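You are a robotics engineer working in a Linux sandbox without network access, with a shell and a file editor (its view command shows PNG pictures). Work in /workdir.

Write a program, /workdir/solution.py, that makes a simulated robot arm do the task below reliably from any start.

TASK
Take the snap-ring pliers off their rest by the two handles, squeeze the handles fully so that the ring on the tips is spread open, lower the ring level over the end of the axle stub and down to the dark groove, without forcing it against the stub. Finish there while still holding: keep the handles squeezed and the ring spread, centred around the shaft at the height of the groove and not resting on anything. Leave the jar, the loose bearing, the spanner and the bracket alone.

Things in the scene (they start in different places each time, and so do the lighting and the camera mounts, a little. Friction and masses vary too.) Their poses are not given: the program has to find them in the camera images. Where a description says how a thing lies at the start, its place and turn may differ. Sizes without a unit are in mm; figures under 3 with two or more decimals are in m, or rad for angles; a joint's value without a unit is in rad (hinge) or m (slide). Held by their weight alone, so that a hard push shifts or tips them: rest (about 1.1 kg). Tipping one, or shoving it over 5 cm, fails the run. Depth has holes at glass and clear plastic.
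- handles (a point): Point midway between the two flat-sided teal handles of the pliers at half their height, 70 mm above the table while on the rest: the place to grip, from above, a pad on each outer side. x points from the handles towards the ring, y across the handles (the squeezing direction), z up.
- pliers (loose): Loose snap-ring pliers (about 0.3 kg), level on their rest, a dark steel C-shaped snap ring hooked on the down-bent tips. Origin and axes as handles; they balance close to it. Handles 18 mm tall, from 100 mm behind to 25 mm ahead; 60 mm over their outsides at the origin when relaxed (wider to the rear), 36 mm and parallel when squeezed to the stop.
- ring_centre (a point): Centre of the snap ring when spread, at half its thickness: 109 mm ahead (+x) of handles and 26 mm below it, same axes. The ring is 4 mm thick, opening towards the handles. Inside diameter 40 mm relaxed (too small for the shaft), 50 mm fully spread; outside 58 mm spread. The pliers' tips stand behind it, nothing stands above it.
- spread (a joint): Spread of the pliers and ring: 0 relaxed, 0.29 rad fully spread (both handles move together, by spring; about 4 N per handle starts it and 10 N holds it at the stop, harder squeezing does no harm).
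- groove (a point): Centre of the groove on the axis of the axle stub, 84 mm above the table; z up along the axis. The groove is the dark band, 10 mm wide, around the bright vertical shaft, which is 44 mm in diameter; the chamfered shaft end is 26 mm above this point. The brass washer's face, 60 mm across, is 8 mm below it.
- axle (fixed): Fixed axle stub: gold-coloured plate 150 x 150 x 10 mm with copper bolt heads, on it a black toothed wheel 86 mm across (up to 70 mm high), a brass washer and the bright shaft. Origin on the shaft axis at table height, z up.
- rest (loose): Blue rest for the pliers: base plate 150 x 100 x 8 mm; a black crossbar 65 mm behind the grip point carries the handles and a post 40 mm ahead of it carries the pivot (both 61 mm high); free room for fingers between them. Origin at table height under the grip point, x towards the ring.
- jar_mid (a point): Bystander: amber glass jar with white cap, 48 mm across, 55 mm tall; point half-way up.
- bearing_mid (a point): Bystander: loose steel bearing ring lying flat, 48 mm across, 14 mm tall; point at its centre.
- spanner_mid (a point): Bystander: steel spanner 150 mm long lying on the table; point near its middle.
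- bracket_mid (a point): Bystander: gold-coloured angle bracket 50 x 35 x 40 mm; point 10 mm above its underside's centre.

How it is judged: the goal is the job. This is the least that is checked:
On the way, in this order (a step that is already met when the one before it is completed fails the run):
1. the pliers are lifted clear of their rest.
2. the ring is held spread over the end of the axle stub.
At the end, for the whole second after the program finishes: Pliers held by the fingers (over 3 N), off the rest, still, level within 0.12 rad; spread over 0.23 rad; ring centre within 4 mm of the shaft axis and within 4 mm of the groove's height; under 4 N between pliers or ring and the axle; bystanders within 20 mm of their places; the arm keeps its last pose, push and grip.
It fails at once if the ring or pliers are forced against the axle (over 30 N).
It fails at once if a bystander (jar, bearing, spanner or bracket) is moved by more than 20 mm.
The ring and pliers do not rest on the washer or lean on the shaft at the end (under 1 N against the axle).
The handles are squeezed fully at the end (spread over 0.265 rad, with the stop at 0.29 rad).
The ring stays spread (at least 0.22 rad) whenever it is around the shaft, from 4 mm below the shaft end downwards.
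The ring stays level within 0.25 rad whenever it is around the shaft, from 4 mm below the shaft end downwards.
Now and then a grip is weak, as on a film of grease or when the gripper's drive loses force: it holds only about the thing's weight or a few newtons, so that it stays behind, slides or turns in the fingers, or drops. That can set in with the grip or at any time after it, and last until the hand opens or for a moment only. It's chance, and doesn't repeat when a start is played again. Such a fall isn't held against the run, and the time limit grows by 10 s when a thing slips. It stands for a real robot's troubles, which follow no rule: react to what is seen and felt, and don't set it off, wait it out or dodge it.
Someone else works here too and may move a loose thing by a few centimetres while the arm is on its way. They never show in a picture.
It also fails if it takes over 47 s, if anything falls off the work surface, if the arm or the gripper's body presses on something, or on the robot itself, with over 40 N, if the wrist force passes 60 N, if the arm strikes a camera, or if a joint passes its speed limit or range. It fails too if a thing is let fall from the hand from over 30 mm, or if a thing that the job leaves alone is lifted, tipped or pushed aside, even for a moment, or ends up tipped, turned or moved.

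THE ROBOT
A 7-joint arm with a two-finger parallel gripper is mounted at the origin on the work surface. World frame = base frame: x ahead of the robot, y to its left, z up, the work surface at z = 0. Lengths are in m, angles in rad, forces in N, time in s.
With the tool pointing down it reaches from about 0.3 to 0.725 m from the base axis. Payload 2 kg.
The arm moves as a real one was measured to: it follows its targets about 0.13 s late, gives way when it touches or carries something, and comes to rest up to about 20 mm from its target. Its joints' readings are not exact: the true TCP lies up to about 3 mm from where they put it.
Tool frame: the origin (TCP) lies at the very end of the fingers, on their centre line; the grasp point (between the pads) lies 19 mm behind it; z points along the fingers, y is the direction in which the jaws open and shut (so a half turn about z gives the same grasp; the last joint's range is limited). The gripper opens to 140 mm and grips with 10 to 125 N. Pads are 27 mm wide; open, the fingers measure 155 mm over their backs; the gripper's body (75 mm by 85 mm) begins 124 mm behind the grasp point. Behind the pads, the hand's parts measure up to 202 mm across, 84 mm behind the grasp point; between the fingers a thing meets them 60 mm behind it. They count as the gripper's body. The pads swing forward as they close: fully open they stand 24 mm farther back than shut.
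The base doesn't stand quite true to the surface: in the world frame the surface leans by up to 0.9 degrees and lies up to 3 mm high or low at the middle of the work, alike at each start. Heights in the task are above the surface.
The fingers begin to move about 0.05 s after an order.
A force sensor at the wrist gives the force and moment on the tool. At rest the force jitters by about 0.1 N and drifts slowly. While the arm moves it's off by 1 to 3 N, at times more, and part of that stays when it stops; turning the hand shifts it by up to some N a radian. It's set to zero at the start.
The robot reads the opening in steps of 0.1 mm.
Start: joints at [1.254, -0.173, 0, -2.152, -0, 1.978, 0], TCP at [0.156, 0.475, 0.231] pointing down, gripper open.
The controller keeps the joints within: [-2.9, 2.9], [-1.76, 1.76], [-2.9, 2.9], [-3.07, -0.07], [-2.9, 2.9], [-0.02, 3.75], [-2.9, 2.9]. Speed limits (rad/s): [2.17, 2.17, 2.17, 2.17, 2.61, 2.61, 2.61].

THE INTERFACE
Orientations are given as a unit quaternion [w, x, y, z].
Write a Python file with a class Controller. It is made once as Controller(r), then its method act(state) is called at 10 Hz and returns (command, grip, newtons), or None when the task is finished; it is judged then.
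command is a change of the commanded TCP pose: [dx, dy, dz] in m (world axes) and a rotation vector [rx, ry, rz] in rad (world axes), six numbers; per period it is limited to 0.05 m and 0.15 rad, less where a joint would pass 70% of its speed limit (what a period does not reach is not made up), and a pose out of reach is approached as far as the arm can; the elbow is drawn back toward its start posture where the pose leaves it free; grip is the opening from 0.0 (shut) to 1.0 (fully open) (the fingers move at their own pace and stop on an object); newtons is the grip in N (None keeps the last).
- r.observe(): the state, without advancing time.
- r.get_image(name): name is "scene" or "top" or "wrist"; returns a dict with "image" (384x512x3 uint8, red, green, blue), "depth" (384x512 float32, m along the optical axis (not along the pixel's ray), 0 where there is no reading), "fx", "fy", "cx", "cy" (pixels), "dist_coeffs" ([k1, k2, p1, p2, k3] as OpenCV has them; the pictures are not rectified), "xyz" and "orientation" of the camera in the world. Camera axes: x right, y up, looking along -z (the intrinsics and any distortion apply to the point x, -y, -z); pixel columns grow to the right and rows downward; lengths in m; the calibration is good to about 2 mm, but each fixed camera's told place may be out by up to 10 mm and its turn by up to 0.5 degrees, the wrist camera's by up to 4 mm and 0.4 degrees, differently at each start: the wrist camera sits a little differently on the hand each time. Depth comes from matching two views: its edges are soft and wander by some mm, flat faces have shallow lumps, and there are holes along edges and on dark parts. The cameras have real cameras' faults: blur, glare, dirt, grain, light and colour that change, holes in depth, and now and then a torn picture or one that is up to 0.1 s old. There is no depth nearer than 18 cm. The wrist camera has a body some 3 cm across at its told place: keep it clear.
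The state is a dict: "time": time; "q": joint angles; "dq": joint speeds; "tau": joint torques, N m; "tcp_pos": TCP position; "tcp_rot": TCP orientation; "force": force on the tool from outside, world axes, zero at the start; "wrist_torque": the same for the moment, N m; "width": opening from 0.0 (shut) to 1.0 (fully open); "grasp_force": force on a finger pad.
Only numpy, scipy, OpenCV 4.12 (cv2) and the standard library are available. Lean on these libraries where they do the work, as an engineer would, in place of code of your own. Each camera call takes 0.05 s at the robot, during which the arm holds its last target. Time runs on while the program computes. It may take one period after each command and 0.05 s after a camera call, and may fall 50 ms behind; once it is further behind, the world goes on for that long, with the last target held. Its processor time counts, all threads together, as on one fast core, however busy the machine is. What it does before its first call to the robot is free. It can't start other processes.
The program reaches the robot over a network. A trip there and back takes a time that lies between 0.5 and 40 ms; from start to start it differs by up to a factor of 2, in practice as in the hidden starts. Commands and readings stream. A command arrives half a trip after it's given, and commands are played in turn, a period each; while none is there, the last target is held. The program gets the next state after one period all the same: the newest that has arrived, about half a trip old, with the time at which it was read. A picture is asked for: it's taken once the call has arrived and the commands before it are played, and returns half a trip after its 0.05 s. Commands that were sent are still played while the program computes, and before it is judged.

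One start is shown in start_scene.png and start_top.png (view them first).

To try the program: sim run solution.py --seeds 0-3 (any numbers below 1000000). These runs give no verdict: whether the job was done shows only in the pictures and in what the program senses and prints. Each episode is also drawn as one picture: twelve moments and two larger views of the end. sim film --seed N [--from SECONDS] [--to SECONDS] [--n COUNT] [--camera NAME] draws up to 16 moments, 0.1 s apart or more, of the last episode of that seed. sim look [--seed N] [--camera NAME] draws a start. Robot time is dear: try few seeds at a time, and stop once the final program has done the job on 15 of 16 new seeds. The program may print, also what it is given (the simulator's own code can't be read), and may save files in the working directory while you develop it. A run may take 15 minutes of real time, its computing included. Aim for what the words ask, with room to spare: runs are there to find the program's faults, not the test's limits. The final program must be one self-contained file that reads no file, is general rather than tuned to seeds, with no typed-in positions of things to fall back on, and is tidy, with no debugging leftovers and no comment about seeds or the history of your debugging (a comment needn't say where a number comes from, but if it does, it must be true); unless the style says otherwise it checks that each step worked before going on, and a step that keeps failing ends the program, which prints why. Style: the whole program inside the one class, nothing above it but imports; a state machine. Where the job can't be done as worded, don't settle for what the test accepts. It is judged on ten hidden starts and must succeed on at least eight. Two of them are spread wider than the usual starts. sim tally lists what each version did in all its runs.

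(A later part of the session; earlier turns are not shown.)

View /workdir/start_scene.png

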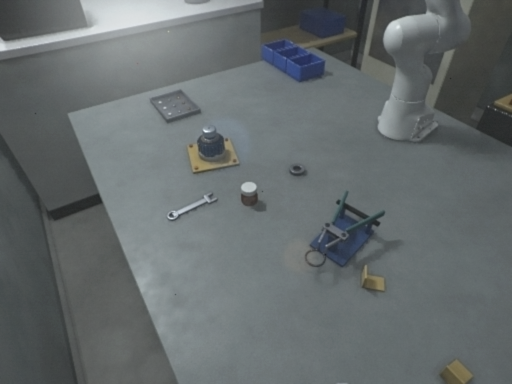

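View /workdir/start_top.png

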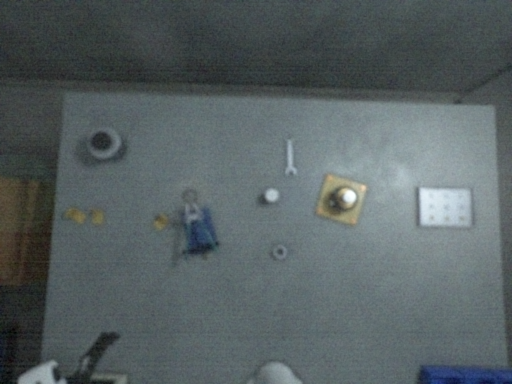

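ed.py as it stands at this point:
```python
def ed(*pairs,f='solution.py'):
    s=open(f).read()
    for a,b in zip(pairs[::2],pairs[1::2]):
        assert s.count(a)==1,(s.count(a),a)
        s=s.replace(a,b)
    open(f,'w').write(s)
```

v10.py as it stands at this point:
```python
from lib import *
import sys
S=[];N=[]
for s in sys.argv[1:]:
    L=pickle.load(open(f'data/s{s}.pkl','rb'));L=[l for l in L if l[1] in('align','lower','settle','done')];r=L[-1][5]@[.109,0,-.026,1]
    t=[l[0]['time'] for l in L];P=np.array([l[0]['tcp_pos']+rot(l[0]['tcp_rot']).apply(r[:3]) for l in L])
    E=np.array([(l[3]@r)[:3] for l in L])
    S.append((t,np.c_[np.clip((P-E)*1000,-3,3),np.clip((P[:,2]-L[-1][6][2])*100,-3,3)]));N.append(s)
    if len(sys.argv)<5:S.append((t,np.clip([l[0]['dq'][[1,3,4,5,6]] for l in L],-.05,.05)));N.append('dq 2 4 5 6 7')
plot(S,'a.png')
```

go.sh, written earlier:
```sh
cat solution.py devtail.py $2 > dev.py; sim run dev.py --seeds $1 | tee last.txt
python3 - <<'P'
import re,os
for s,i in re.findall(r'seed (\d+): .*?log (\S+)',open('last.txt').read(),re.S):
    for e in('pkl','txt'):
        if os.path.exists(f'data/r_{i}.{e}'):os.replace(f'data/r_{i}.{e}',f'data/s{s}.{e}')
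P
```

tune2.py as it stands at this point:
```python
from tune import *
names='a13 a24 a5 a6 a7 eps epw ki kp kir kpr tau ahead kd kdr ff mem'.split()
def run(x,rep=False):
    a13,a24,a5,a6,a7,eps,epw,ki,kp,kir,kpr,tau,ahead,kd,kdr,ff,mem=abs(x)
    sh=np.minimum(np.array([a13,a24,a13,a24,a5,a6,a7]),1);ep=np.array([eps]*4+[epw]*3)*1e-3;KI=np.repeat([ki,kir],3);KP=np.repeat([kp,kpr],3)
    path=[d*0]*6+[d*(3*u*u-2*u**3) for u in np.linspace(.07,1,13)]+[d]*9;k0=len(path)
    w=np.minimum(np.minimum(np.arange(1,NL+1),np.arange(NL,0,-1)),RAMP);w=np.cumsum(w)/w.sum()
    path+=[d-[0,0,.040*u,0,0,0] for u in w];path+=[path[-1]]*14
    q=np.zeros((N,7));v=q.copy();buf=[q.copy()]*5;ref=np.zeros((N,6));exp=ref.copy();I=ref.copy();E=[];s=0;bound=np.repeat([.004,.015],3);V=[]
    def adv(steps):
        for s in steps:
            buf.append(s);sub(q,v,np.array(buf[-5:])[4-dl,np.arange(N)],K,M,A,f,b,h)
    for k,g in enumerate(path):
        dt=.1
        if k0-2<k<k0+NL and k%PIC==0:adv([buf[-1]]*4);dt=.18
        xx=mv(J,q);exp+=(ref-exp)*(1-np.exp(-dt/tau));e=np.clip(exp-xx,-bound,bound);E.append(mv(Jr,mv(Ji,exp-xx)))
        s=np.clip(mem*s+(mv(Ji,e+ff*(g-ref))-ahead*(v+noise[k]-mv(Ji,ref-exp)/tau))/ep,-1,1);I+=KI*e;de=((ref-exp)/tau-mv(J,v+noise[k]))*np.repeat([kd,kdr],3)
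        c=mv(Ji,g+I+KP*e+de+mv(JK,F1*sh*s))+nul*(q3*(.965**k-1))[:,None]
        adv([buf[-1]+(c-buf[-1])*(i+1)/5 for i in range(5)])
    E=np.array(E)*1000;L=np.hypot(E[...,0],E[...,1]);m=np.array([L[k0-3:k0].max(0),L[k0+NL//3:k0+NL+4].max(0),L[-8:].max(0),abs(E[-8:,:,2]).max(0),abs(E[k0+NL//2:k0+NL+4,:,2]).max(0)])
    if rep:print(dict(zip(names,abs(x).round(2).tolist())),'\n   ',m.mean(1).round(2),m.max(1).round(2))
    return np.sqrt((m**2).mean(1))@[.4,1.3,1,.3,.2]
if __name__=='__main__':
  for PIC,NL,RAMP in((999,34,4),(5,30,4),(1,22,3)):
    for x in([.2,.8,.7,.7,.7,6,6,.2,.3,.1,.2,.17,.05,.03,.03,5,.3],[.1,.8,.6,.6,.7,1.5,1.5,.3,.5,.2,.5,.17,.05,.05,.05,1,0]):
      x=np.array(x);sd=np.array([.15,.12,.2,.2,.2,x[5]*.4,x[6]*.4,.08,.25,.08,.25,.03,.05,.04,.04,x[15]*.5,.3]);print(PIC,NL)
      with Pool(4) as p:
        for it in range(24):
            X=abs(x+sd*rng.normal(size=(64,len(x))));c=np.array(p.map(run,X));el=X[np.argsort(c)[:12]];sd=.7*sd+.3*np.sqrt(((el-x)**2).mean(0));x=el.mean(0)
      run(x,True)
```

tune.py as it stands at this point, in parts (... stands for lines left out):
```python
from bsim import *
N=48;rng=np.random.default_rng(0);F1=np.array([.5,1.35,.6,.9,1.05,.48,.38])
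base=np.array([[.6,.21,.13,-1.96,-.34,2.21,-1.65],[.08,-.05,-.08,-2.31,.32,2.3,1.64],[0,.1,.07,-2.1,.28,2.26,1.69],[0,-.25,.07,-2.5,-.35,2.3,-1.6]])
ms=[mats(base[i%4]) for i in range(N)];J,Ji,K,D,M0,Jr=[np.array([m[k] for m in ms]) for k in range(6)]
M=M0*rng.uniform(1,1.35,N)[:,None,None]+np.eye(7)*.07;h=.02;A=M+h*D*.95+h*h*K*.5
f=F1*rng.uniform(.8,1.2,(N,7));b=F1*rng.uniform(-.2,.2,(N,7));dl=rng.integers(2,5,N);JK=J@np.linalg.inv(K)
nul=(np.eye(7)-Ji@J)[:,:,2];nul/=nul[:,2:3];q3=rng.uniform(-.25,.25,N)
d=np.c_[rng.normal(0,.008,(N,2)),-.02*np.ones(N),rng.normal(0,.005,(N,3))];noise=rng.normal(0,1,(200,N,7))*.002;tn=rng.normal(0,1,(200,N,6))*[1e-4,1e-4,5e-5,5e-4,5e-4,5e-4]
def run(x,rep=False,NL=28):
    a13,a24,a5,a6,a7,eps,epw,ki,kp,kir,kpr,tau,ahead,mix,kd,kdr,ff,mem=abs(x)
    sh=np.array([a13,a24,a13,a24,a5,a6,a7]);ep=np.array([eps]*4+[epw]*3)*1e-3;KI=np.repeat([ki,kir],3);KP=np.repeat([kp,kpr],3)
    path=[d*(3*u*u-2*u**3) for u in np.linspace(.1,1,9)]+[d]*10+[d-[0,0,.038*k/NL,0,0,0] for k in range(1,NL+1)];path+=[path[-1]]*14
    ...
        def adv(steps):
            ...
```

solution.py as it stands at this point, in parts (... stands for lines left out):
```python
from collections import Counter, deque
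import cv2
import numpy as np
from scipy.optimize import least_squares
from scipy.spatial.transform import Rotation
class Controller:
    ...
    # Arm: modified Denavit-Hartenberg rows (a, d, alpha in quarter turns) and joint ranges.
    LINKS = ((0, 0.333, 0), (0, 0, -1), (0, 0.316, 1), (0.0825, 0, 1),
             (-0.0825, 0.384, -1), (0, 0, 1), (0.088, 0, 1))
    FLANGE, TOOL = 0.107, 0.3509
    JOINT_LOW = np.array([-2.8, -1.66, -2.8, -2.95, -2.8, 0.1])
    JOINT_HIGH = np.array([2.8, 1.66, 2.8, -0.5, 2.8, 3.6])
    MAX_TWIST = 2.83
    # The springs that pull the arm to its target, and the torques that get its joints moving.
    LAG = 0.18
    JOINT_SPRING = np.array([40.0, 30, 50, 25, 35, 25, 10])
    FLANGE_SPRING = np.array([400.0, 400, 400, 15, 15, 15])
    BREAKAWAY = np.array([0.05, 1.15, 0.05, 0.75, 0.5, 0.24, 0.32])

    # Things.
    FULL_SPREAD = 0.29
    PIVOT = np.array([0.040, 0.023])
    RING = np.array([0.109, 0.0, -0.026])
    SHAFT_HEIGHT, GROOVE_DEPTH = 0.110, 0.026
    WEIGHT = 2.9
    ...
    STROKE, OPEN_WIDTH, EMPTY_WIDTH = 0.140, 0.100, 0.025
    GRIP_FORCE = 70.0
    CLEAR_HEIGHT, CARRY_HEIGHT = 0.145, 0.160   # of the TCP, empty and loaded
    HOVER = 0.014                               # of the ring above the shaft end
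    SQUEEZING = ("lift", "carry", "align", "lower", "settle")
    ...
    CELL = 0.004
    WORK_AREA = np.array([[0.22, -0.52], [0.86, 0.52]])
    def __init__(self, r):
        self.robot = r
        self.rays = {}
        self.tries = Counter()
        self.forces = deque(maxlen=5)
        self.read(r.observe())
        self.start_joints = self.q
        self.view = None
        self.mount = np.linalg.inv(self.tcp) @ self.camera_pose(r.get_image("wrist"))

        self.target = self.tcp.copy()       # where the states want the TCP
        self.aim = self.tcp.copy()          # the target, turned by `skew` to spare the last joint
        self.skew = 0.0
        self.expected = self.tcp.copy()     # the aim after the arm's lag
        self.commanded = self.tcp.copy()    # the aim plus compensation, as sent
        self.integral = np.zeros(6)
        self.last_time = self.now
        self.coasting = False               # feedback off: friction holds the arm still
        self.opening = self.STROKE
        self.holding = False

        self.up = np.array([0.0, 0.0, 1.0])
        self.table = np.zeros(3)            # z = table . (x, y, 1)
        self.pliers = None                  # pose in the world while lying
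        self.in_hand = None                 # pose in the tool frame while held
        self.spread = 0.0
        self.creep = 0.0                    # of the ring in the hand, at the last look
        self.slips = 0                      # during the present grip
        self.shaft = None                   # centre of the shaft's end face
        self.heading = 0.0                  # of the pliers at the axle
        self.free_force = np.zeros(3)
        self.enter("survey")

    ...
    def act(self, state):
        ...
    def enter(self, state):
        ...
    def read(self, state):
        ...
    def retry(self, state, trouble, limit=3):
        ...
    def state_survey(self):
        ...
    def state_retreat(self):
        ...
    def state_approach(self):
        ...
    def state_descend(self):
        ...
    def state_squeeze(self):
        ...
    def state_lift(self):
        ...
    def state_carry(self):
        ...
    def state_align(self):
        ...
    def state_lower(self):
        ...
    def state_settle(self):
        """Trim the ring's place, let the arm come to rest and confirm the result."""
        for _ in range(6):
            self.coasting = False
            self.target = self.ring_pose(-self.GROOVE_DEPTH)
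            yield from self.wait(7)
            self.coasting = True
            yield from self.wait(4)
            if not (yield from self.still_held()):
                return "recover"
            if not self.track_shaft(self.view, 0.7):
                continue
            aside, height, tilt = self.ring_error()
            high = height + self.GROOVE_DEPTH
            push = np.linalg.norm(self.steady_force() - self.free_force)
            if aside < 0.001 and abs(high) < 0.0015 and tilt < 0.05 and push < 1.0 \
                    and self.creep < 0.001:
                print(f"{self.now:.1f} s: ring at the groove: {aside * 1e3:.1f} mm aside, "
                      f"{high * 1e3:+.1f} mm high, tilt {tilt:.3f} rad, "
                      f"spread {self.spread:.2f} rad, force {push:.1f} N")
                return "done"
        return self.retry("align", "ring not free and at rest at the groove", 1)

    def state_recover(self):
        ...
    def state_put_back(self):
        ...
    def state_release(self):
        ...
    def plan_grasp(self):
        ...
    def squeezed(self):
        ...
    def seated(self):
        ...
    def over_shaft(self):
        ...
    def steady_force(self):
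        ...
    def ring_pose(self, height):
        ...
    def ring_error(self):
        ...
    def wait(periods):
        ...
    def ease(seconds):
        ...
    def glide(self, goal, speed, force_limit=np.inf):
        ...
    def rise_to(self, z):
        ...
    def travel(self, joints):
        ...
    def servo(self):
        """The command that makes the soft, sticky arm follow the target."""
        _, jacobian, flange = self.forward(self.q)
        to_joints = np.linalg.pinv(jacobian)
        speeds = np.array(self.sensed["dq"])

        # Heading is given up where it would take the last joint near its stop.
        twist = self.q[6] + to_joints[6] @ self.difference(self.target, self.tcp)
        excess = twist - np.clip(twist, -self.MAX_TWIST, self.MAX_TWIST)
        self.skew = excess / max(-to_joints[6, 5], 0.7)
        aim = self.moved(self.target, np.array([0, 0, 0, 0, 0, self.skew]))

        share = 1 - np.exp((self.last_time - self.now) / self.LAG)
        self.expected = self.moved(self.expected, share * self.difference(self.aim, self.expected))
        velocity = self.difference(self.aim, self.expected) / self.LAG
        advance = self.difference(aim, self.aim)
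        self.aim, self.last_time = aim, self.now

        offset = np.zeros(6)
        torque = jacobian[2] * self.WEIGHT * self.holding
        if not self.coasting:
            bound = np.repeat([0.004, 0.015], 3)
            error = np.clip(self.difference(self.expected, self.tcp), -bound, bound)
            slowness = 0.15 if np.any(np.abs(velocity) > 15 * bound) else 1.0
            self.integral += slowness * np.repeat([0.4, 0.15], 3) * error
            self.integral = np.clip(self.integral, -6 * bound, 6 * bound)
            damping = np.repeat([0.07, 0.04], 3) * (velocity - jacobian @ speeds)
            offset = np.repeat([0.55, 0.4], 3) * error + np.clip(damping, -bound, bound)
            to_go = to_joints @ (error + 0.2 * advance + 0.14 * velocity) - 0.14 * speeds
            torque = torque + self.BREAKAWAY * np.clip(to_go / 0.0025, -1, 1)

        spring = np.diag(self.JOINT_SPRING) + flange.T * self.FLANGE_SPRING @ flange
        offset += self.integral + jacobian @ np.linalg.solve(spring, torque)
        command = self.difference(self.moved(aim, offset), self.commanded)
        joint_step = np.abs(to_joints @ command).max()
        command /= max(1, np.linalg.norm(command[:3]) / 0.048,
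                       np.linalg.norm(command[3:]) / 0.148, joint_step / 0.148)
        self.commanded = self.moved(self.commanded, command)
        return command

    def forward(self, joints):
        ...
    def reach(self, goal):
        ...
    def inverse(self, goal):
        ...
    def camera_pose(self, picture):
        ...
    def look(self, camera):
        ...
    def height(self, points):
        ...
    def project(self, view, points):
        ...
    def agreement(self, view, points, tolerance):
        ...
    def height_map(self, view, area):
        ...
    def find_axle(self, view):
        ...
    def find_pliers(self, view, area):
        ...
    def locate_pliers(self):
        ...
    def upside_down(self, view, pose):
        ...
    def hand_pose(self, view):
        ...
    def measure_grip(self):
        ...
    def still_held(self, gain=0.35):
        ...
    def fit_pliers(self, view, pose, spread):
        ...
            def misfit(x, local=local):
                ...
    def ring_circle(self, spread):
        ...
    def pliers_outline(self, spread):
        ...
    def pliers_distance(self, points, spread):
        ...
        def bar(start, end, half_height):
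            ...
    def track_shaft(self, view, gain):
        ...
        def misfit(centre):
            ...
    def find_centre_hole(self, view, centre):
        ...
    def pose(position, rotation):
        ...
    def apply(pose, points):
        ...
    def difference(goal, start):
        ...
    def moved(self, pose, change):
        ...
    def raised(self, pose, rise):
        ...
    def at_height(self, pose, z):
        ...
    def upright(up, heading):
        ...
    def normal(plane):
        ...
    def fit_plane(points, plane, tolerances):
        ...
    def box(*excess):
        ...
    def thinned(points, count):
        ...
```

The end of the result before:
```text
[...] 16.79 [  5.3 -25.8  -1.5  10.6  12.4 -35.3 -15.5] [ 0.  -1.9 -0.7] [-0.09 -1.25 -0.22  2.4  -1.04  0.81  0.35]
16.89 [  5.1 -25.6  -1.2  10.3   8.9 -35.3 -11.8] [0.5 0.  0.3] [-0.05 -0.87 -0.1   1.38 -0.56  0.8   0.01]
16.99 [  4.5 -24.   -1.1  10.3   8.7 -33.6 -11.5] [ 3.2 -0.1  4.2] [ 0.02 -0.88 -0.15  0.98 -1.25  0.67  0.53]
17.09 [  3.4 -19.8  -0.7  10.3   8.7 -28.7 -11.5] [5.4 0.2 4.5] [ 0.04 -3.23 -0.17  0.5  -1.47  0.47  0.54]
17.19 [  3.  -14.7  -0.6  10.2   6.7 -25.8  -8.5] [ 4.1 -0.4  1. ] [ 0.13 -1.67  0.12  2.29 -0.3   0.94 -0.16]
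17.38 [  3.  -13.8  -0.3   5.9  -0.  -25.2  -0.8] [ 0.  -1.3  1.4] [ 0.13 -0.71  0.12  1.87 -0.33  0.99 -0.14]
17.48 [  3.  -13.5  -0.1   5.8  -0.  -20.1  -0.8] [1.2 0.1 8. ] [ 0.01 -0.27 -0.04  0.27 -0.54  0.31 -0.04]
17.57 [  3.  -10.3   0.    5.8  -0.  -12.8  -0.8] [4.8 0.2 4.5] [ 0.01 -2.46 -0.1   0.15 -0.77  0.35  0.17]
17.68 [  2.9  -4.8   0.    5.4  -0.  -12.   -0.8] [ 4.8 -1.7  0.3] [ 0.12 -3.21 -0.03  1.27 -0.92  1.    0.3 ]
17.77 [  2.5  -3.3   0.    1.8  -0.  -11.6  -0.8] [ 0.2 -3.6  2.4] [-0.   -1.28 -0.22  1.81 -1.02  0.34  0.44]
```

```bash
cd /workdir; export OMP_NUM_THREADS=1; python3 - <<'E'
from ed import ed
ed("for i in range(5)])\n","for i in range(5)]);ref=g\n","((999,34,4),(5,30,4),(1,22,3))","((999,34,4),(6,30,4))","range(24)","range(30)",f='tune2.py')
ed("rng.uniform(1,1.35,N)[:,None,None]+np.eye(7)*.07","rng.uniform(1.1,1.4,N)[:,None,None]+np.eye(7)*.11","D*.95","D*.9","rng.integers(2,5,N)","rng.integers(2,4,N)","rng.uniform(-.2,.2,(N,7))","rng.uniform(-.3,.3,(N,7))",f='tune.py')
import tune2
from tune2 import *
tune2.PIC,tune2.NL,tune2.RAMP=5,30,4
run(np.array([.1,.85,.48,.5,.85,2.5,2.5,.4,.55,.15,.4,.18,.14,.07,.04,.2,0]),True)
E
python3 tune2.py
```

```text
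{'a13': 0.1, 'a24': 0.85, 'a5': 0.48, 'a6': 0.5, 'a7': 0.85, 'eps': 2.5, 'epw': 2.5, 'ki': 0.4, 'kp': 0.55, 'kir': 0.15, 'kpr': 0.4, 'tau': 0.18, 'ahead': 0.14, 'kd': 0.07, 'kdr': 0.04, 'ff': 0.2, 'mem': 0.0} 
    [0.7  2.13 0.59 0.81 2.42] [2.46 3.53 1.18 1.89 4.8 ]
999 34
{'a13': 0.09, 'a24': 0.85, 'a5': 0.92, 'a6': 0.81, 'a7': 1.18, 'eps': 4.59, 'epw': 5.24, 'ki': 0.34, 'kp': 0.41, 'kir': 0.09, 'kpr': 0.43, 'tau': 0.21, 'ahead': 0.08, 'kd': 0.03, 'kdr': 0.01, 'ff': 6.47, 'mem': 1.19} 
    [0.37 0.27 0.11 0.18 0.61] [1.32 0.99 0.19 0.34 1.07]
999 34
{'a13': 0.02, 'a24': 0.79, 'a5': 0.89, 'a6': 0.68, 'a7': 0.88, 'eps': 0.76, 'epw': 1.6, 'ki': 0.34, 'kp': 0.41, 'kir': 0.12, 'kpr': 0.29, 'tau': 0.2, 'ahead': 0.06, 'kd': 0.04, 'kdr': 0.03, 'ff': 3.97, 'mem': 1.47} 
    [0.39 0.29 0.12 0.18 0.62] [2.35 1.13 0.22 0.41 1.01]
6 30
{'a13': 0.07, 'a24': 0.99, 'a5': 1.07, 'a6': 0.72, 'a7': 0.94, 'eps': 4.2, 'epw': 5.13, 'ki': 0.31, 'kp': 0.25, 'kir': 0.1, 'kpr': 0.33, 'tau': 0.2, 'ahead': 0.08, 'kd': 0.04, 'kdr': 0.02, 'ff': 5.33, 'mem': 1.16} 
    [0.53 0.35 0.12 0.16 0.79] [1.73 0.94 0.26 0.37 1.37]
6 30
{'a13': 0.03, 'a24': 0.92, 'a5': 0.92, 'a6': 0.56, 'a7': 0.88, 'eps': 1.37, 'epw': 2.67, 'ki': 0.3, 'kp': 0.26, 'kir': 0.12, 'kpr': 0.13, 'tau': 0.2, 'ahead': 0.01, 'kd': 0.03, 'kdr': 0.03, 'ff': 3.03, 'mem': 1.41} 
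    [0.41 0.33 0.12 0.17 0.81] [1.01 1.02 0.27 0.35 1.28]
```

```bash
cd /workdir; export OMP_NUM_THREADS=1; python3 - <<'E'
import tune2
from tune2 import *
tune2.PIC,tune2.NL,tune2.RAMP=5,30,4
for ah,kd in((.06,.03),(0,.03),(0,0)):run(np.array([0,.9,.92,.66,.9,3,3,.3,.3,.1,.3,.2,ah,kd,kd,4.5,1.2]),True)
from ed import ed
s=open('solution.py').read()
cut=lambda a,b:s[s.index(a):s.index(b)]
ed(cut("        offset = np.zeros(6)\n        torque","        spring = np.diag"),'''        if self.coasting:
            offset, self.direction = np.zeros(6), np.zeros(7)
        else:
            bound = np.repeat([0.004, 0.015], 3)
            error = np.clip(self.difference(self.expected, self.tcp), -bound, bound)
            if np.all(np.abs(velocity) < 20 * bound):
                self.integral += np.repeat([0.3, 0.1], 3) * error
                self.integral = np.clip(self.integral, -6 * bound, 6 * bound)
            damping = 0.03 * (velocity - jacobian @ self.sensed["dq"])
            offset = 0.3 * error + np.clip(damping, -bound, bound)
            # Each joint stays loaded against its friction until it has to turn the other way.
            to_go = to_joints @ (error + 4.5 * advance)
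            self.direction = np.clip(1.2 * self.direction + to_go / 0.003, -1, 1)

        torque = self.FRICTION * self.direction + jacobian[2] * self.WEIGHT * self.holding
''','        speeds = np.array(self.sensed["dq"])\n','',
"BREAKAWAY = np.array([0.05, 1.15, 0.05, 0.75, 0.5, 0.24, 0.32])","FRICTION = np.array([0.0, 1.2, 0.0, 0.8, 0.97, 0.32, 0.34])",
"the torques that get its joints moving","the joint friction to make up for","LAG = 0.18","LAG = 0.2",
"        self.last_time = self.now\n","        self.direction = np.zeros(7)\n        self.last_time = self.now\n")
E
bash go.sh 4-9 | grep -v -e drawn -e ' log'; python3 v10.py 4 5 6 7 8 9
```

View /workdir/a.png

```text
{'a13': 0.0, 'a24': 0.9, 'a5': 0.92, 'a6': 0.66, 'a7': 0.9, 'eps': 3.0, 'epw': 3.0, 'ki': 0.3, 'kp': 0.3, 'kir': 0.1, 'kpr': 0.3, 'tau': 0.2, 'ahead': 0.06, 'kd': 0.03, 'kdr': 0.03, 'ff': 4.5, 'mem': 1.2} 
    [0.45 0.39 0.1  0.26 0.73] [1.5  1.29 0.19 0.41 1.62]
{'a13': 0.0, 'a24': 0.9, 'a5': 0.92, 'a6': 0.66, 'a7': 0.9, 'eps': 3.0, 'epw': 3.0, 'ki': 0.3, 'kp': 0.3, 'kir': 0.1, 'kpr': 0.3, 'tau': 0.2, 'ahead': 0.0, 'kd': 0.03, 'kdr': 0.03, 'ff': 4.5, 'mem': 1.2} 
    [0.48 0.37 0.1  0.27 0.72] [1.75 1.13 0.2  0.41 1.37]
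{'a13': 0.0, 'a24': 0.9, 'a5': 0.92, 'a6': 0.66, 'a7': 0.9, 'eps': 3.0, 'epw': 3.0, 'ki': 0.3, 'kp': 0.3, 'kir': 0.1, 'kpr': 0.3, 'tau': 0.2, 'ahead': 0.0, 'kd': 0.0, 'kdr': 0.0, 'ff': 4.5, 'mem': 1.2} 
    [0.54 0.39 0.1  0.3  0.69] [1.68 1.08 0.2  0.4  1.4 ]
undefined set() unused set()
seed 4: ran (21.77 s, 0.17 s of it while the program computed)
  peaks (forces smoothed over 0.04 s; joint_speed as a share of its limit): {'wrist_N': 4.72, 'joint_speed': 0.47}
  printed:
    20.4 s: ring at the groove: 0.4 mm aside, -0.6 mm high, tilt 0.002 rad, spread 0.30 rad, force 0.4 N
    max|q7| 2.554 on shaft max aside, under, dF [0.37 0.54 0.61] fit fails 0 no hole 0
seed 5: ran (22.56 s, 0.17 s of it while the program computed)
  peaks (forces smoothed over 0.04 s; joint_speed as a share of its limit): {'wrist_N': 4.45, 'joint_speed': 0.48}
  printed:
    21.2 s: ring at the groove: 0.3 mm aside, -0.1 mm high, tilt 0.001 rad, spread 0.30 rad, force 0.3 N
    max|q7| 2.837 on shaft max aside, under, dF [0.56 0.56 0.62] fit fails 0 no hole 0
seed 6: ran (20.92 s, 0.12 s of it while the program computed)
  peaks (forces smoothed over 0.04 s; joint_speed as a share of its limit): {'wrist_N': 4.11, 'joint_speed': 0.47}
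  printed:
    19.5 s: ring at the groove: 0.1 mm aside, -0.4 mm high, tilt 0.003 rad, spread 0.30 rad, force 0.0 N
    max|q7| 2.844 on shaft max aside, under, dF [0.28 0.37 0.71] fit fails 0 no hole 0
seed 7: ran (20.37 s, 0.21 s of it while the program computed)
  peaks (forces smoothed over 0.04 s; joint_speed as a share of its limit): {'wrist_N': 7.73, 'joint_speed': 0.42}
  printed:
    19.0 s: ring at the groove: 0.5 mm aside, -0.1 mm high, tilt 0.001 rad, spread 0.30 rad, force 0.1 N
    max|q7| 2.719 on shaft max aside, under, dF [0.52 0.59 0.63] fit fails 0 no hole 0
seed 8: ran (20.37 s, 0.21 s of it while the program computed)
  peaks (forces smoothed over 0.04 s; joint_speed as a share of its limit): {'wrist_N': 6.04, 'joint_speed': 0.45}
  printed:
    19.0 s: ring at the groove: 0.2 mm aside, -0.5 mm high, tilt 0.002 rad, spread 0.30 rad, force 0.4 N
    max|q7| 2.649 on shaft max aside, under, dF [0.3  0.37 0.67] fit fails 0 no hole 0
seed 9: ran (21.52 s, 0.17 s of it while the program computed)
  peaks (forces smoothed over 0.04 s; joint_speed as a share of its limit): {'wrist_N': 4.53, 'joint_speed': 0.37}
  printed:
    20.1 s: ring at the groove: 0.6 mm aside, -0.5 mm high, tilt 0.002 rad, spread 0.30 rad, force 0.2 N
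    max|q7| 2.830 on shaft max aside, under, dF [0.34 0.33 0.65] fit fails 0 no hole 0
6 run
```

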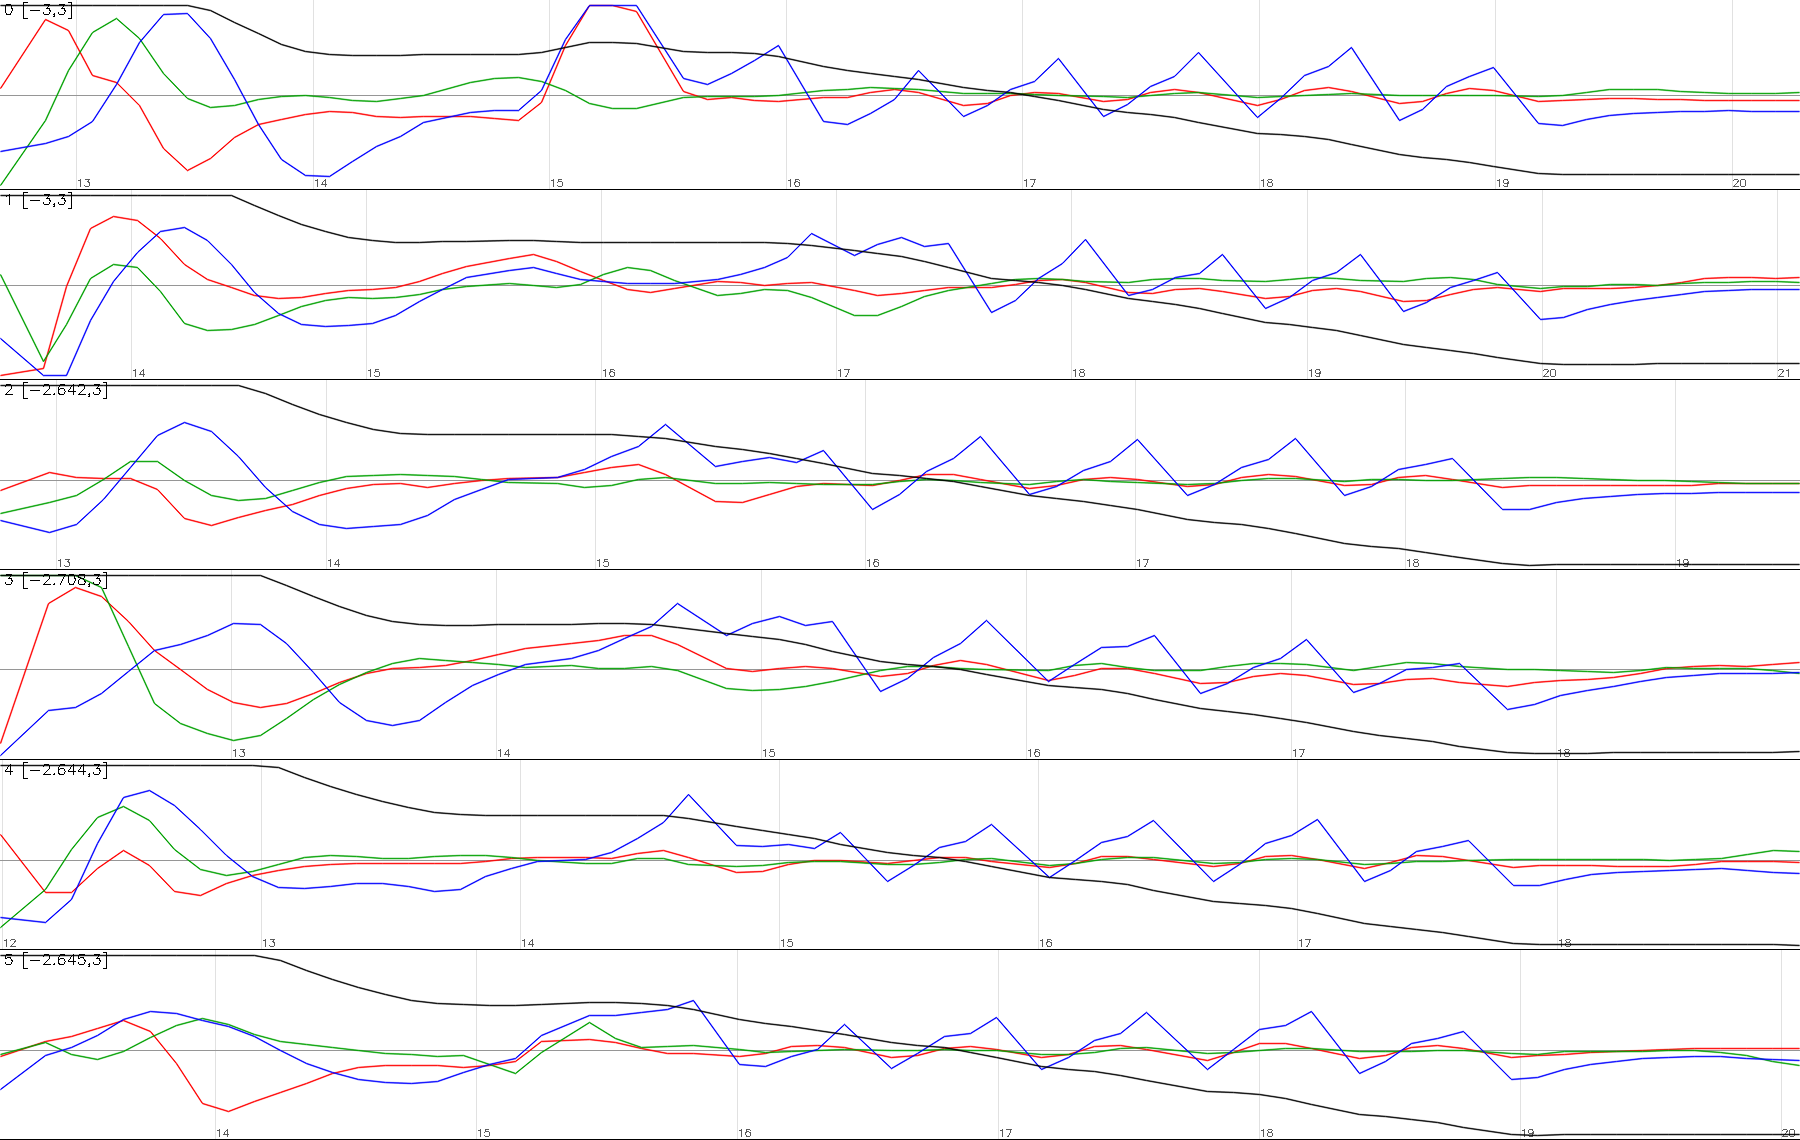

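```bash
cd /workdir; python3 - <<'E'
from ed import ed
ed("0.0, 0.8, 0.97","0.0, 0.7, 0.97","if aside < 0.001 and abs(high)","if aside < 0.0012 and abs(high)")
E
mk(){ cat > x_$1.py <<E
_B2=Controller
class Controller(_B2):
    n=0;left=$5;done=False
    def state_survey(s):
        o=yield from super().state_survey()
        if not s.done and $6: s.pliers=s.moved(s.pliers,np.array([.03,-.035,0,0,0,.25]))
        return o
    def act(s,st):
        o=super().act(st)
        if s.state=='$2':s.n+=1
        if o and s.n>$3 and not s.done:
            s.left-=1
            if s.left<0 or s.opening>.07:s.done=True
            else:o=(o[0],$4/.14,o[2])
        return o
E
}
mk a carry 8 0.058 999 1; mk b carry 10 0.085 4 0; mk c align 5 0.064 3 0
bash go.sh 10 x_a.py; bash go.sh 15 x_b.py; bash go.sh 11 x_c.py; grep -v shaft data/s10.txt | cut -c1-150 | head -50;  grep -v shaft data/s15.txt | cut -c1-150 | head -50; grep -v shaft data/s11.txt | cut -c1-150 | head -40
```

```text
undefined set() unused set()
seed 10: ran (31.53 s, 0.24 s of it while the program computed)
  peaks (forces smoothed over 0.04 s; joint_speed as a share of its limit): {'wrist_N': 13.32, 'joint_speed': 0.46}
  printed:
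    log 20415_30476
    11.3 s: grip does not hold; next: put_back
    30.2 s: ring at the groove: 0.3 mm aside, -0.4 mm high, tilt 0.001 rad, spread 0.30 rad, force 0.3 N
    max|q7| 2.402 on shaft max aside, under, dF [0.3  0.36 0.51] fit fails 2 no hole 0
seed 10 drawn, picture: /workdir/pics/film_29_10.png
1 run
undefined set() unused set()
seed 15: ran (29.57 s, 0.23 s of it while the program computed)
  peaks (forces smoothed over 0.04 s; joint_speed as a share of its limit): {'wrist_N': 7.17, 'joint_speed': 0.43}
  printed:
    log 20466_32460
    10.5 s: grip does not hold; next: put_back
    11.1 s: pliers left the hand; next: release
    12.2 s: pliers lie elsewhere; next: approach
    28.2 s: ring at the groove: 0.3 mm aside, -0.5 mm high, tilt 0.002 rad, spread 0.30 rad, force 0.1 N
    max|q7| 1.854 on shaft max aside, under, dF [0.36 0.44 0.64] fit fails 1 no hole 0
seed 15 drawn, picture: /workdir/pics/film_30_15.png
1 run
undefined set() unused set()
seed 11: ran (32.87 s, 0.12 s of it while the program computed)
  peaks (forces smoothed over 0.04 s; joint_speed as a share of its limit): {'wrist_N': 6.71, 'joint_speed': 0.44}
  printed:
    log 20514_2150
    12.5 s: grip does not hold; next: put_back
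    31.5 s: ring at the groove: 0.5 mm aside, -0.7 mm high, tilt 0.003 rad, spread 0.30 rad, force 0.3 N
    max|q7| 2.093 on shaft max aside, under, dF [1.16 0.78 0.7 ] fit fails 2 no hole 0
seed 11 drawn, picture: /workdir/pics/film_31_11.png
1 run
  0.0 == survey w 140.0 q [ 1.25 -0.17  0.   -2.15  0.    1.98 -0.  ] F [0. 0. 0.]
  0.2 find 0 (array([556.  ,  88.  ,  67.36]), array([-0.03, -0.01,  1.  ])) cpu 0.068
  0.2 == approach w 140.0 q [ 1.25 -0.17 -0.   -2.15  0.    1.98 -0.  ] F [-0.03  0.21  0.09]
  3.5 == descend w 140.0 q [ 0.52 -0.01 -0.39 -2.28 -0.2   2.5  -2.4 ] F [ 1.66 -1.88 -0.33]
  3.6 fit FAIL 0.24603174603174602
  3.6 find 0 (array([558.  ,  93.  ,  67.84]), array([0.01, 0.02, 1.  ])) cpu 0.035
  3.6 fit 0.99 w [555.32  91.01  65.96] grip [66.6  15.09 64.92] ring [-29.51  -9.75 116.91] rot [ -75.  259. -212.] sp -0.005 cpu 0.024
  5.6 fit 1.00 w [556.64  90.43  66.19] grip [ 8.19  1.76 12.6 ] ring [-91.08   1.    64.57] rot [ -2. 248.  -7.] sp 0.000 cpu 0.020
  6.8 fit 0.98 w [556.67  90.42  66.22] grip [ -1.2   -0.37 -22.5 ] ring [-100.5    -0.28   29.43] rot [  0. 247.   0.] sp -0.001 cpu 0.020
  6.9 == squeeze w 100.0 q [ 0.36  0.16 -0.13 -2.32 -0.35  2.6  -1.95] F [ 1.03 -2.31  0.12]
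  8.1 fit 0.99 w [560.51  91.14  66.3 ] grip [ -0.62   2.73 -17.03] ring [-99.81   4.26  35.08] rot [  4. 249.  13.] sp 0.301 cpu 0.016
  8.2 == lift w 31.5 q [ 0.34  0.15 -0.12 -2.32 -0.35  2.59 -1.95] F [-1.17 -3.62  4.48]
  8.8 fit 1.00 w [561.6   92.46  80.15] grip [ -0.69   2.74 -16.98] ring [-100.25    4.05   34.43] rot [  4. 242.  10.] sp 0.301 cpu 0.012
 10.2 fit 0.98 w [559.76  91.82 178.8 ] grip [ -0.56   2.64 -16.87] ring [-100.24    4.27   34.29] rot [  6. 240.  13.] sp 0.302 cpu 0.019
 10.2 == carry w 31.4 q [ 0.31 -0.04 -0.06 -2.24 -0.28  2.32 -2.04] F [ 0.99 -2.05 -2.93]
 11.1 == recover w 35.5 q [ 0.05 -0.03 -0.2  -2.22 -0.31  2.23 -1.72] F [-0.66 -3.3  -1.67]
 11.2 fit 1.00 w [ 529.83 -145.23  177.6 ] grip [ -0.84   2.77 -17.39] ring [-100.24    4.37   34.32] rot [ -3. 245.  16.] sp 0.240 cpu 0.020
 11.3 == put_back w 58.0 q [ 0.02 -0.03 -0.2  -2.21 -0.31  2.21 -1.69] F [-0.4  -2.63 -2.21]
 15.0 == release w 58.0 q [ 0.15  0.1   0.07 -2.32 -0.36  2.53 -1.94] F [-2.6  -3.02  8.32]
 15.8 == descend w 100.0 q [ 0.17  0.1   0.06 -2.32 -0.36  2.53 -1.94] F [ 1.   -2.16 -0.29]
 15.8 fit FAIL 0.21818181818181817
 15.8 find 0 (array([532.67, 110.42,  66.82]), array([ 0.04, -0.02,  1.  ])) cpu 0.032
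 15.8 fit 0.99 w [532.31 113.52  64.8 ] grip [38.71  6.5  -2.55] ring [-57.35  -6.67  53.62] rot [ -18.  292. -121.] sp -0.006 cpu 0.020
 17.4 fit 0.98 w [532.66 113.38  65.  ] grip [ 6.76  0.11 13.72] ring [-92.3   -1.21  66.07] rot [ -5. 252. -11.] sp -0.001 cpu 0.016
 18.6 fit 1.00 w [532.67 113.49  65.06] grip [ -1.21   0.8  -23.3 ] ring [-100.6     1.16   28.44] rot [  4. 245.   1.] sp -0.001 cpu 0.026
 18.7 == squeeze w 100.0 q [ 0.26  0.15  0.02 -2.32 -0.32  2.52 -1.79] F [ 0.63 -2.32 -0.18]
 19.9 fit 0.99 w [536.15 111.83  61.57] grip [ -0.94   2.6  -15.92] ring [-93.7    3.29  46.95] rot [ -1. 361.   7.] sp 0.301 cpu 0.024
 20.0 == lift w 31.4 q [ 0.28  0.15  0.   -2.31 -0.32  2.51 -1.79] F [-0.69 -3.14  1.71]
 20.6 fit 0.97 w [539.   115.33  76.65] grip [ -0.76   2.67 -15.95] ring [-93.64   3.5   46.74] rot [  0. 359.   8.] sp 0.304 cpu 0.019
 22.0 fit 0.98 w [536.23 113.66 176.96] grip [ -0.81   2.57 -15.9 ] ring [-93.64   3.81  46.87] rot [  4. 360.  10.] sp 0.303 cpu 0.016
 22.0 == carry w 31.4 q [ 0.3  -0.04  0.   -2.22 -0.24  2.24 -1.89] F [ 0.6  -2.35 -3.08]
 23.2 == align w 31.4 q [ 0.04 -0.04 -0.16 -2.24 -0.45  2.22 -1.55] F [-0.3  -1.52 -2.62]
 23.3 fit 0.99 w [ 526.54 -157.02  178.88] grip [ -0.65   2.59 -15.92] ring [-93.54   3.61  46.75] rot [  0. 359.   9.] sp 0.304 cpu 0.012
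 25.4 fit 1.00 w [ 532.74 -160.54  148.11] grip [ -0.71   2.61 -15.97] ring [-93.52   3.43  46.83] rot [  0. 360.   7.] sp 0.302 cpu 0.016
 25.5 == lower w 31.4 q [-0.04  0.03 -0.09 -2.24 -0.48  2.28 -1.49] F [ 0.   -1.56 -2.49]
 26.0 fit 0.99 w [ 532.26 -160.62  146.51] grip [ -0.68   2.6  -15.97] ring [-93.5    3.55  46.8 ] rot [  0. 360.   9.] sp 0.305 cpu 0.019
 26.6 fit 0.96 w [ 532.36 -160.73  138.53] grip [ -0.76   2.6  -15.92] ring [-93.58   3.5   46.85] rot [  0. 360.   8.] sp 0.300 cpu 0.020
 27.1 fit 0.95 w [ 532.2  -161.    131.37] grip [ -0.9    2.63 -15.78] ring [-93.81   3.64  46.87] rot [  3. 359.   8.] sp 0.303 cpu 0.024
 27.7 fit 0.98 w [ 532.22 -160.91  124.07] grip [ -0.84   2.57 -15.9 ] ring [-93.71   3.56  46.81] rot [  0. 359.   9.] sp 0.300 cpu 0.024
 28.3 fit 0.98 w [ 532.23 -161.18  116.72] grip [ -0.95   2.62 -15.84] ring [-93.81   3.55  46.87] rot [  1. 359.   8.] sp 0.302 cpu 0.019
 28.9 fit 0.99 w [ 532.14 -160.95  109.48] grip [ -0.86   2.57 -15.94] ring [-93.58   3.57  46.97] rot [  0. 361.   9.] sp 0.301 cpu 0.019
 29.0 == settle w 31.4 q [-0.08  0.09 -0.06 -2.27 -0.52  2.37 -1.43] F [ 0.09 -1.42 -2.81]
 30.2 fit 0.99 w [ 532.05 -160.82  107.48] grip [ -0.87   2.43 -15.91] ring [-93.64   3.54  46.93] rot [ -1. 361.  10.] sp 0.300 cpu 0.020
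 30.2 == done w 31.4 q [-0.08  0.09 -0.06 -2.27 -0.52  2.37 -1.43] F [-0.21 -1.62 -2.71]
  0.0 == survey w 140.0 q [ 1.25 -0.17 -0.   -2.15 -0.    1.98  0.  ] F [0. 0. 0.]
  0.2 find 0 (array([532.  , 212.  ,  72.41]), array([-0.03,  0.02,  1.  ])) cpu 0.063
  0.2 == approach w 140.0 q [ 1.25 -0.17 -0.   -2.15  0.    1.98 -0.  ] F [-0.05 -0.12 -0.06]
  2.9 == descend w 140.0 q [ 0.77  0.03 -0.28 -2.21 -0.34  2.34 -1.81] F [-2.1  -0.5  -0.45]
  3.0 fit 1.00 w [530.31 211.05  70.85] grip [25.34 -4.97 68.66] ring [-71.67  -7.04 124.71] rot [-16. 289. -14.] sp 0.001 cpu 0.021
  4.6 fit 1.00 w [530.44 211.1   70.86] grip [ 8.1   0.65 12.46] ring [-91.08   0.17  64.6 ] rot [ -5. 249.  -3.] sp 0.001 cpu 0.023
  5.8 fit 0.99 w [530.48 211.09  70.95] grip [ -0.67  -0.51 -22.42] ring [-99.86  -0.17  29.73] rot [  5. 249.   1.] sp -0.001 cpu 0.020
  5.9 == squeeze w 100.0 q [ 0.61  0.2  -0.15 -2.24 -0.33  2.51 -1.79] F [-2.42 -1.03 -0.31]
  7.1 fit 0.98 w [534.06 213.56  70.95] grip [ -0.4    3.6  -17.12] ring [-99.65   6.38  34.83] rot [  9. 247.  23.] sp 0.300 cpu 0.023
  7.2 == lift w 31.4 q [ 0.58  0.19 -0.12 -2.24 -0.33  2.5  -1.79] F [-3.66 -1.78  3.95]
  7.9 fit 0.99 w [535.3  214.08  84.7 ] grip [ -0.34   3.72 -17.1 ] ring [-100.      6.16   34.08] rot [  5. 240.  21.] sp 0.301 cpu 0.015
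  9.3 fit 0.98 w [533.5  213.25 177.73] grip [ -0.36   3.58 -17.11] ring [-99.97   6.12  34.15] rot [  4. 241.  22.] sp 0.303 cpu 0.012
  9.3 == carry w 31.2 q [ 0.55  0.02 -0.07 -2.16 -0.29  2.26 -1.85] F [-2.18 -0.53 -2.99]
 10.4 == recover w 35.4 q [ 0.16  0.03 -0.33 -2.13 -0.29  2.21 -1.74] F [-2.16 -1.87 -2.3 ]
 10.4 fit 0.99 w [ 552.24 -163.77  183.  ] grip [ -0.63   4.47 -17.57] ring [-100.52    9.12   33.  ] rot [  5. 234.  42.] sp 0.237 cpu 0.016
 10.5 == put_back w 80.7 q [ 0.1   0.04 -0.35 -2.12 -0.29  2.21 -1.73] F [-2.15 -1.85 -0.12]
 11.1 == recover w 6.4 q [ 0.06  0.09 -0.3  -2.08 -0.27  2.21 -1.69] F [-0.73  0.48  0.13]
 11.1 == release w 6.4 q [ 0.06  0.09 -0.3  -2.08 -0.27  2.21 -1.69] F [-0.73  0.48  0.13]
 11.9 == descend w 100.0 q [-0.01  0.09 -0.24 -2.1  -0.27  2.23 -1.69] F [-0.63  0.01 -0.27]
 12.0 fit FAIL 0.01652892561983471
 12.0 find 0 (array([ 538.66, -209.16,   74.84]), array([0.01, 0.66, 0.75])) cpu 0.032
 12.0 fit 0.97 w [ 534.22 -216.85   75.13] grip [ 3.29 -9.68 71.38] ring [-104.47  -11.55   40.69] rot [  -8. -512.  -18.] sp -0.004 cpu 0.027
 12.2 == approach w 100.0 q [-0.02  0.09 -0.23 -2.1  -0.27  2.23 -1.69] F [-0.89 -0.01 -0.17]
 13.9 == descend w 100.0 q [ 0.19  0.25 -0.14 -2.18 -1.09  1.99 -0.83] F [-0.95 -0.74 -1.6 ]
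 14.0 fit 0.99 w [ 535.61 -217.19   76.3 ] grip [60.38  5.85 23.26] ring [-40.08   6.05  72.9 ] rot [ 17. 224.  -5.] sp -0.004 cpu 0.019
 15.4 fit 1.00 w [ 535.77 -217.4    76.71] grip [29.32  0.08 -2.93] ring [-69.79  -0.32  49.35] rot [  3. 251.  -6.] sp -0.002 cpu 0.020
 16.6 fit 1.00 w [ 535.73 -217.18   76.72] grip [ -0.07  -0.56 -22.02] ring [-99.11  -0.22  30.39] rot [  2. 252.   2.] sp 0.001 cpu 0.024
 16.6 == squeeze w 100.0 q [ 0.22  0.42 -0.18 -2.15 -1.15  2.07 -0.68] F [-0.58 -0.8  -1.35]
 17.8 fit 0.99 w [ 542.21 -224.74   77.91] grip [ -1.16   3.43 -14.28] ring [-99.32   4.06  39.77] rot [ -3. 269.   7.] sp 0.300 cpu 0.024
 17.9 == lift w 30.8 q [ 0.24  0.42 -0.2  -2.15 -1.15  2.07 -0.68] F [-1.07 -0.68 -2.72]
 18.6 fit 0.99 w [ 541.15 -223.31   92.56] grip [ -1.35   3.67 -14.19] ring [-99.73   3.73  39.47] rot [ -3. 265.   1.] sp 0.300 cpu 0.023
 19.9 fit 0.98 w [ 538.52 -224.6   170.54] grip [ -1.37   3.69 -14.24] ring [-99.69   3.79  39.51] rot [ -5. 266.   2.] sp 0.300 cpu 0.016
 19.9 == carry w 30.8 q [ 0.26  0.21 -0.21 -2.18 -1.1   1.98 -0.84] F [-0.95 -0.47 -4.65]
 21.5 == align w 30.8 q [-0.02  0.04 -0.22 -2.11 -0.34  2.21 -1.66] F [-0.79  0.07 -2.91]
 21.6 fit 1.00 w [ 544.18 -204.95  181.14] grip [ -1.44   3.7  -14.1 ] ring [-99.86   3.55  39.47] rot [ -4. 264.  -1.] sp 0.303 cpu 0.016
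 23.4 fit 0.97 w [ 546.36 -202.66  153.12] grip [ -1.37   3.68 -14.12] ring [-99.68   3.66  39.65] rot [ -2. 266.   0.] sp 0.302 cpu 0.012
 23.5 == lower w 30.8 q [-0.11  0.09 -0.13 -2.13 -0.32  2.26 -1.67] F [-0.81  0.13 -2.97]
 24.0 fit 0.99 w [ 546.29 -202.8   151.71] grip [ -1.29   3.74 -14.11] ring [-99.69   3.62  39.5 ] rot [ -3. 264.  -1.] sp 0.304 cpu 0.016
 24.6 fit 0.99 w [ 546.15 -203.11  143.6 ] grip [ -1.48   3.68 -14.16] ring [-99.8   3.7  39.6] rot [ -4. 266.   1.] sp 0.304 cpu 0.020
 25.2 fit 0.99 w [ 546.05 -203.27  136.29] grip [ -1.7    3.77 -13.89] ring [-100.22    3.37   39.5 ] rot [ -3. 262.  -3.] sp 0.303 cpu 0.023
 25.8 fit 1.00 w [ 545.91 -203.14  129.02] grip [ -1.55   3.63 -14.03] ring [-100.02    3.73   39.45] rot [ -2. 263.   1.] sp 0.306 cpu 0.024
 26.3 fit 0.98 w [ 545.81 -203.11  121.65] grip [ -1.53   3.55 -13.97] ring [-100.03    3.77   39.46] rot [ -1. 262.   2.] sp 0.301 cpu 0.016
 26.9 fit 0.99 w [ 545.72 -203.04  114.65] grip [ -1.46   3.56 -14.17] ring [-99.79   3.66  39.58] rot [ -3. 266.   1.] sp 0.303 cpu 0.028
 27.0 == settle w 30.8 q [-0.16  0.14 -0.08 -2.17 -0.35  2.35 -1.63] F [-0.39  0.33 -3.23]
 28.2 fit 1.00 w [ 545.94 -202.94  112.57] grip [ -1.7    3.67 -14.08] ring [-99.95   3.65  39.8 ] rot [ -3. 267.   0.] sp 0.301 cpu 0.023
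 28.2 == done w 30.8 q [-0.17  0.14 -0.07 -2.17 -0.35  2.35 -1.63] F [-0.94  0.32 -2.67]
  0.0 == survey w 140.0 q [ 1.25 -0.17 -0.   -2.15  0.    1.98 -0.  ] F [0. 0. 0.]
  0.3 find 0 (array([436.  , 292.  ,  69.23]), array([-0.01,  0.  ,  1.  ])) cpu 0.067
  0.3 == approach w 140.0 q [ 1.25 -0.17 -0.   -2.15 -0.    1.98  0.  ] F [ 0.06 -0.05  0.06]
  3.2 == descend w 140.0 q [ 0.93 -0.15 -0.25 -2.41 -0.35  2.41 -2.03] F [0.78 1.51 0.46]
  3.3 fit 0.99 w [439.95 291.74  65.22] grip [21.1  -1.37 76.47] ring [-77.02  -3.21 130.55] rot [-21. 269. -10.] sp -0.000 cpu 0.031
  5.0 fit 1.00 w [439.91 292.27  65.6 ] grip [ 6.79  0.96 11.42] ring [-92.49   1.01  63.37] rot [  2. 247.  -1.] sp -0.001 cpu 0.016
  6.2 fit 1.00 w [439.68 292.79  65.75] grip [ -0.44  -0.18 -23.57] ring [-99.69  -0.35  28.44] rot [ -1. 248.  -2.] sp -0.001 cpu 0.012
  6.3 == squeeze w 100.0 q [ 0.76  0.08 -0.11 -2.44 -0.38  2.64 -1.98] F [0.86 1.75 0.61]
  7.5 fit 1.00 w [443.72 293.35  65.73] grip [ -0.46  -1.67 -17.39] ring [-99.45  -1.58  35.13] rot [ -5. 253.   2.] sp 0.301 cpu 0.020
  7.6 == lift w 31.5 q [ 0.73  0.07 -0.08 -2.44 -0.38  2.64 -1.98] F [1.12 1.99 0.53]
  8.3 fit 1.00 w [441.55 290.46  81.03] grip [ -0.59  -1.66 -17.44] ring [-99.75  -1.55  34.74] rot [ -6. 250.   3.] sp 0.299 cpu 0.016
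  9.8 fit 0.98 w [440.89 290.83 178.88] grip [ -0.57  -1.58 -17.44] ring [-99.67  -1.66  34.88] rot [ -8. 251.   1.] sp 0.301 cpu 0.016
  9.8 == carry w 31.4 q [ 0.71 -0.15 -0.03 -2.36 -0.28  2.35 -2.09] F [ 0.97  1.76 -2.3 ]
 11.1 == align w 31.4 q [ 0.28 -0.33 -0.14 -2.51 -0.37  2.2  -1.57] F [ 0.85  0.62 -2.67]
 11.2 fit 0.99 w [443.69  -4.84 179.35] grip [ -0.51  -1.7  -17.43] ring [-99.69  -1.53  34.73] rot [ -5. 249.   3.] sp 0.300 cpu 0.016
 11.9 == recover w 55.9 q [ 0.24 -0.31 -0.09 -2.51 -0.37  2.21 -1.55] F [ 0.82  0.59 -1.45]
 12.0 fit FAIL 0.0
 12.2 fit FAIL 0.08
 12.4 fit 0.99 w [442.46   2.3  157.5 ] grip [ 5.76 -1.67 -8.93] ring [-83.04  -2.19  59.41] rot [-18. 421.   3.] sp 0.104 cpu 0.024
 12.5 == put_back w 30.7 q [ 0.23 -0.3  -0.08 -2.52 -0.35  2.23 -1.55] F [ 0.95  1.   -1.64]
 16.2 == release w 30.7 q [ 0.52  0.01  0.15 -2.52 -0.78  2.69 -1.6 ] F [-0.75  1.28  3.57]
 17.0 == descend w 100.0 q [ 0.56  0.01  0.12 -2.52 -0.78  2.69 -1.59] F [0.53 1.97 0.85]
 17.1 fit 1.00 w [437.42 291.5   65.41] grip [10.33 -5.11 -7.51] ring [-78.32  -6.35  61.03] rot [-21. 424.  -3.] sp -0.001 cpu 0.020
 18.6 fit 0.98 w [436.04 291.39  65.63] grip [11.8  -0.39 10.36] ring [-86.79  -0.59  63.63] rot [  1. 261.  -3.] sp -0.000 cpu 0.020
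 19.7 fit 0.99 w [436.15 291.93  65.76] grip [ -1.97   0.44 -24.63] ring [-101.53    0.37   26.82] rot [ -1. 242.  -1.] sp -0.001 cpu 0.022
 19.8 == squeeze w 100.0 q [ 0.62  0.07  0.03 -2.45 -0.4   2.64 -1.96] F [1.13 1.64 0.59]
 21.0 fit 0.99 w [440.51 291.96  65.92] grip [ -0.65  -1.63 -18.57] ring [-99.65  -1.36  33.92] rot [ -5. 253.   4.] sp 0.298 cpu 0.019
 21.1 == lift w 31.5 q [ 0.63  0.06  0.02 -2.45 -0.4   2.63 -1.96] F [0.95 1.79 1.1 ]
 21.8 fit 0.98 w [437.34 289.82  81.14] grip [ -0.44  -1.67 -18.54] ring [-99.67  -1.36  33.52] rot [ -4. 248.   4.] sp 0.299 cpu 0.019
 23.3 fit 0.99 w [437.01 289.56 180.03] grip [ -0.51  -1.64 -18.56] ring [-99.73  -1.29  33.52] rot [ -5. 249.   5.] sp 0.299 cpu 0.016
 23.3 == carry w 31.5 q [ 0.66 -0.15  0.02 -2.37 -0.27  2.35 -2.09] F [ 0.89  1.96 -2.41]
 24.6 == align w 31.5 q [ 0.27 -0.3  -0.12 -2.51 -0.36  2.22 -1.57] F [ 0.27  0.97 -2.81]
 24.7 fit 0.99 w [446.21   0.09 173.44] grip [ -0.61  -1.64 -18.48] ring [-99.89  -1.44  33.49] rot [ -3. 248.   3.] sp 0.299 cpu 0.018
 26.6 fit 1.00 w [447.49  -1.04 146.66] grip [ -0.53  -1.65 -18.52] ring [-99.79  -1.39  33.49] rot [ -6. 248.   4.] sp 0.299 cpu 0.020
 26.7 == lower w 31.5 q [ 0.18 -0.25 -0.04 -2.53 -0.35  2.29 -1.56] F [ 0.65  0.77 -2.45]
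 27.2 fit 1.00 w [447.95  -2.81 146.19] grip [ -0.56  -1.63 -18.62] ring [-99.73  -1.42  33.55] rot [ -3. 250.   3.] sp 0.299 cpu 0.015
 27.8 fit 0.98 w [446.98  -2.24 137.63] grip [ -0.63  -1.73 -18.59] ring [-99.86  -1.28  33.47] rot [ -4. 248.   5.] sp 0.298 cpu 0.020
 28.4 fit 1.00 w [446.85  -2.28 130.58] grip [ -0.75  -1.69 -18.5 ] ring [-99.97  -1.31  33.58] rot [ -5. 249.   5.] sp 0.298 cpu 0.024
 29.0 fit 1.00 w [446.62  -1.72 122.91] grip [ -0.6   -1.73 -18.52] ring [-99.88  -1.46  33.44] rot [ -5. 248.   4.] sp 0.298 cpu 0.032
 29.6 fit 0.98 w [447.09  -2.67 115.82] grip [ -0.82  -1.55 -18.58] ring [-99.99  -1.38  33.6 ] rot [ -4. 250.   2.] sp 0.300 cpu 0.022
```

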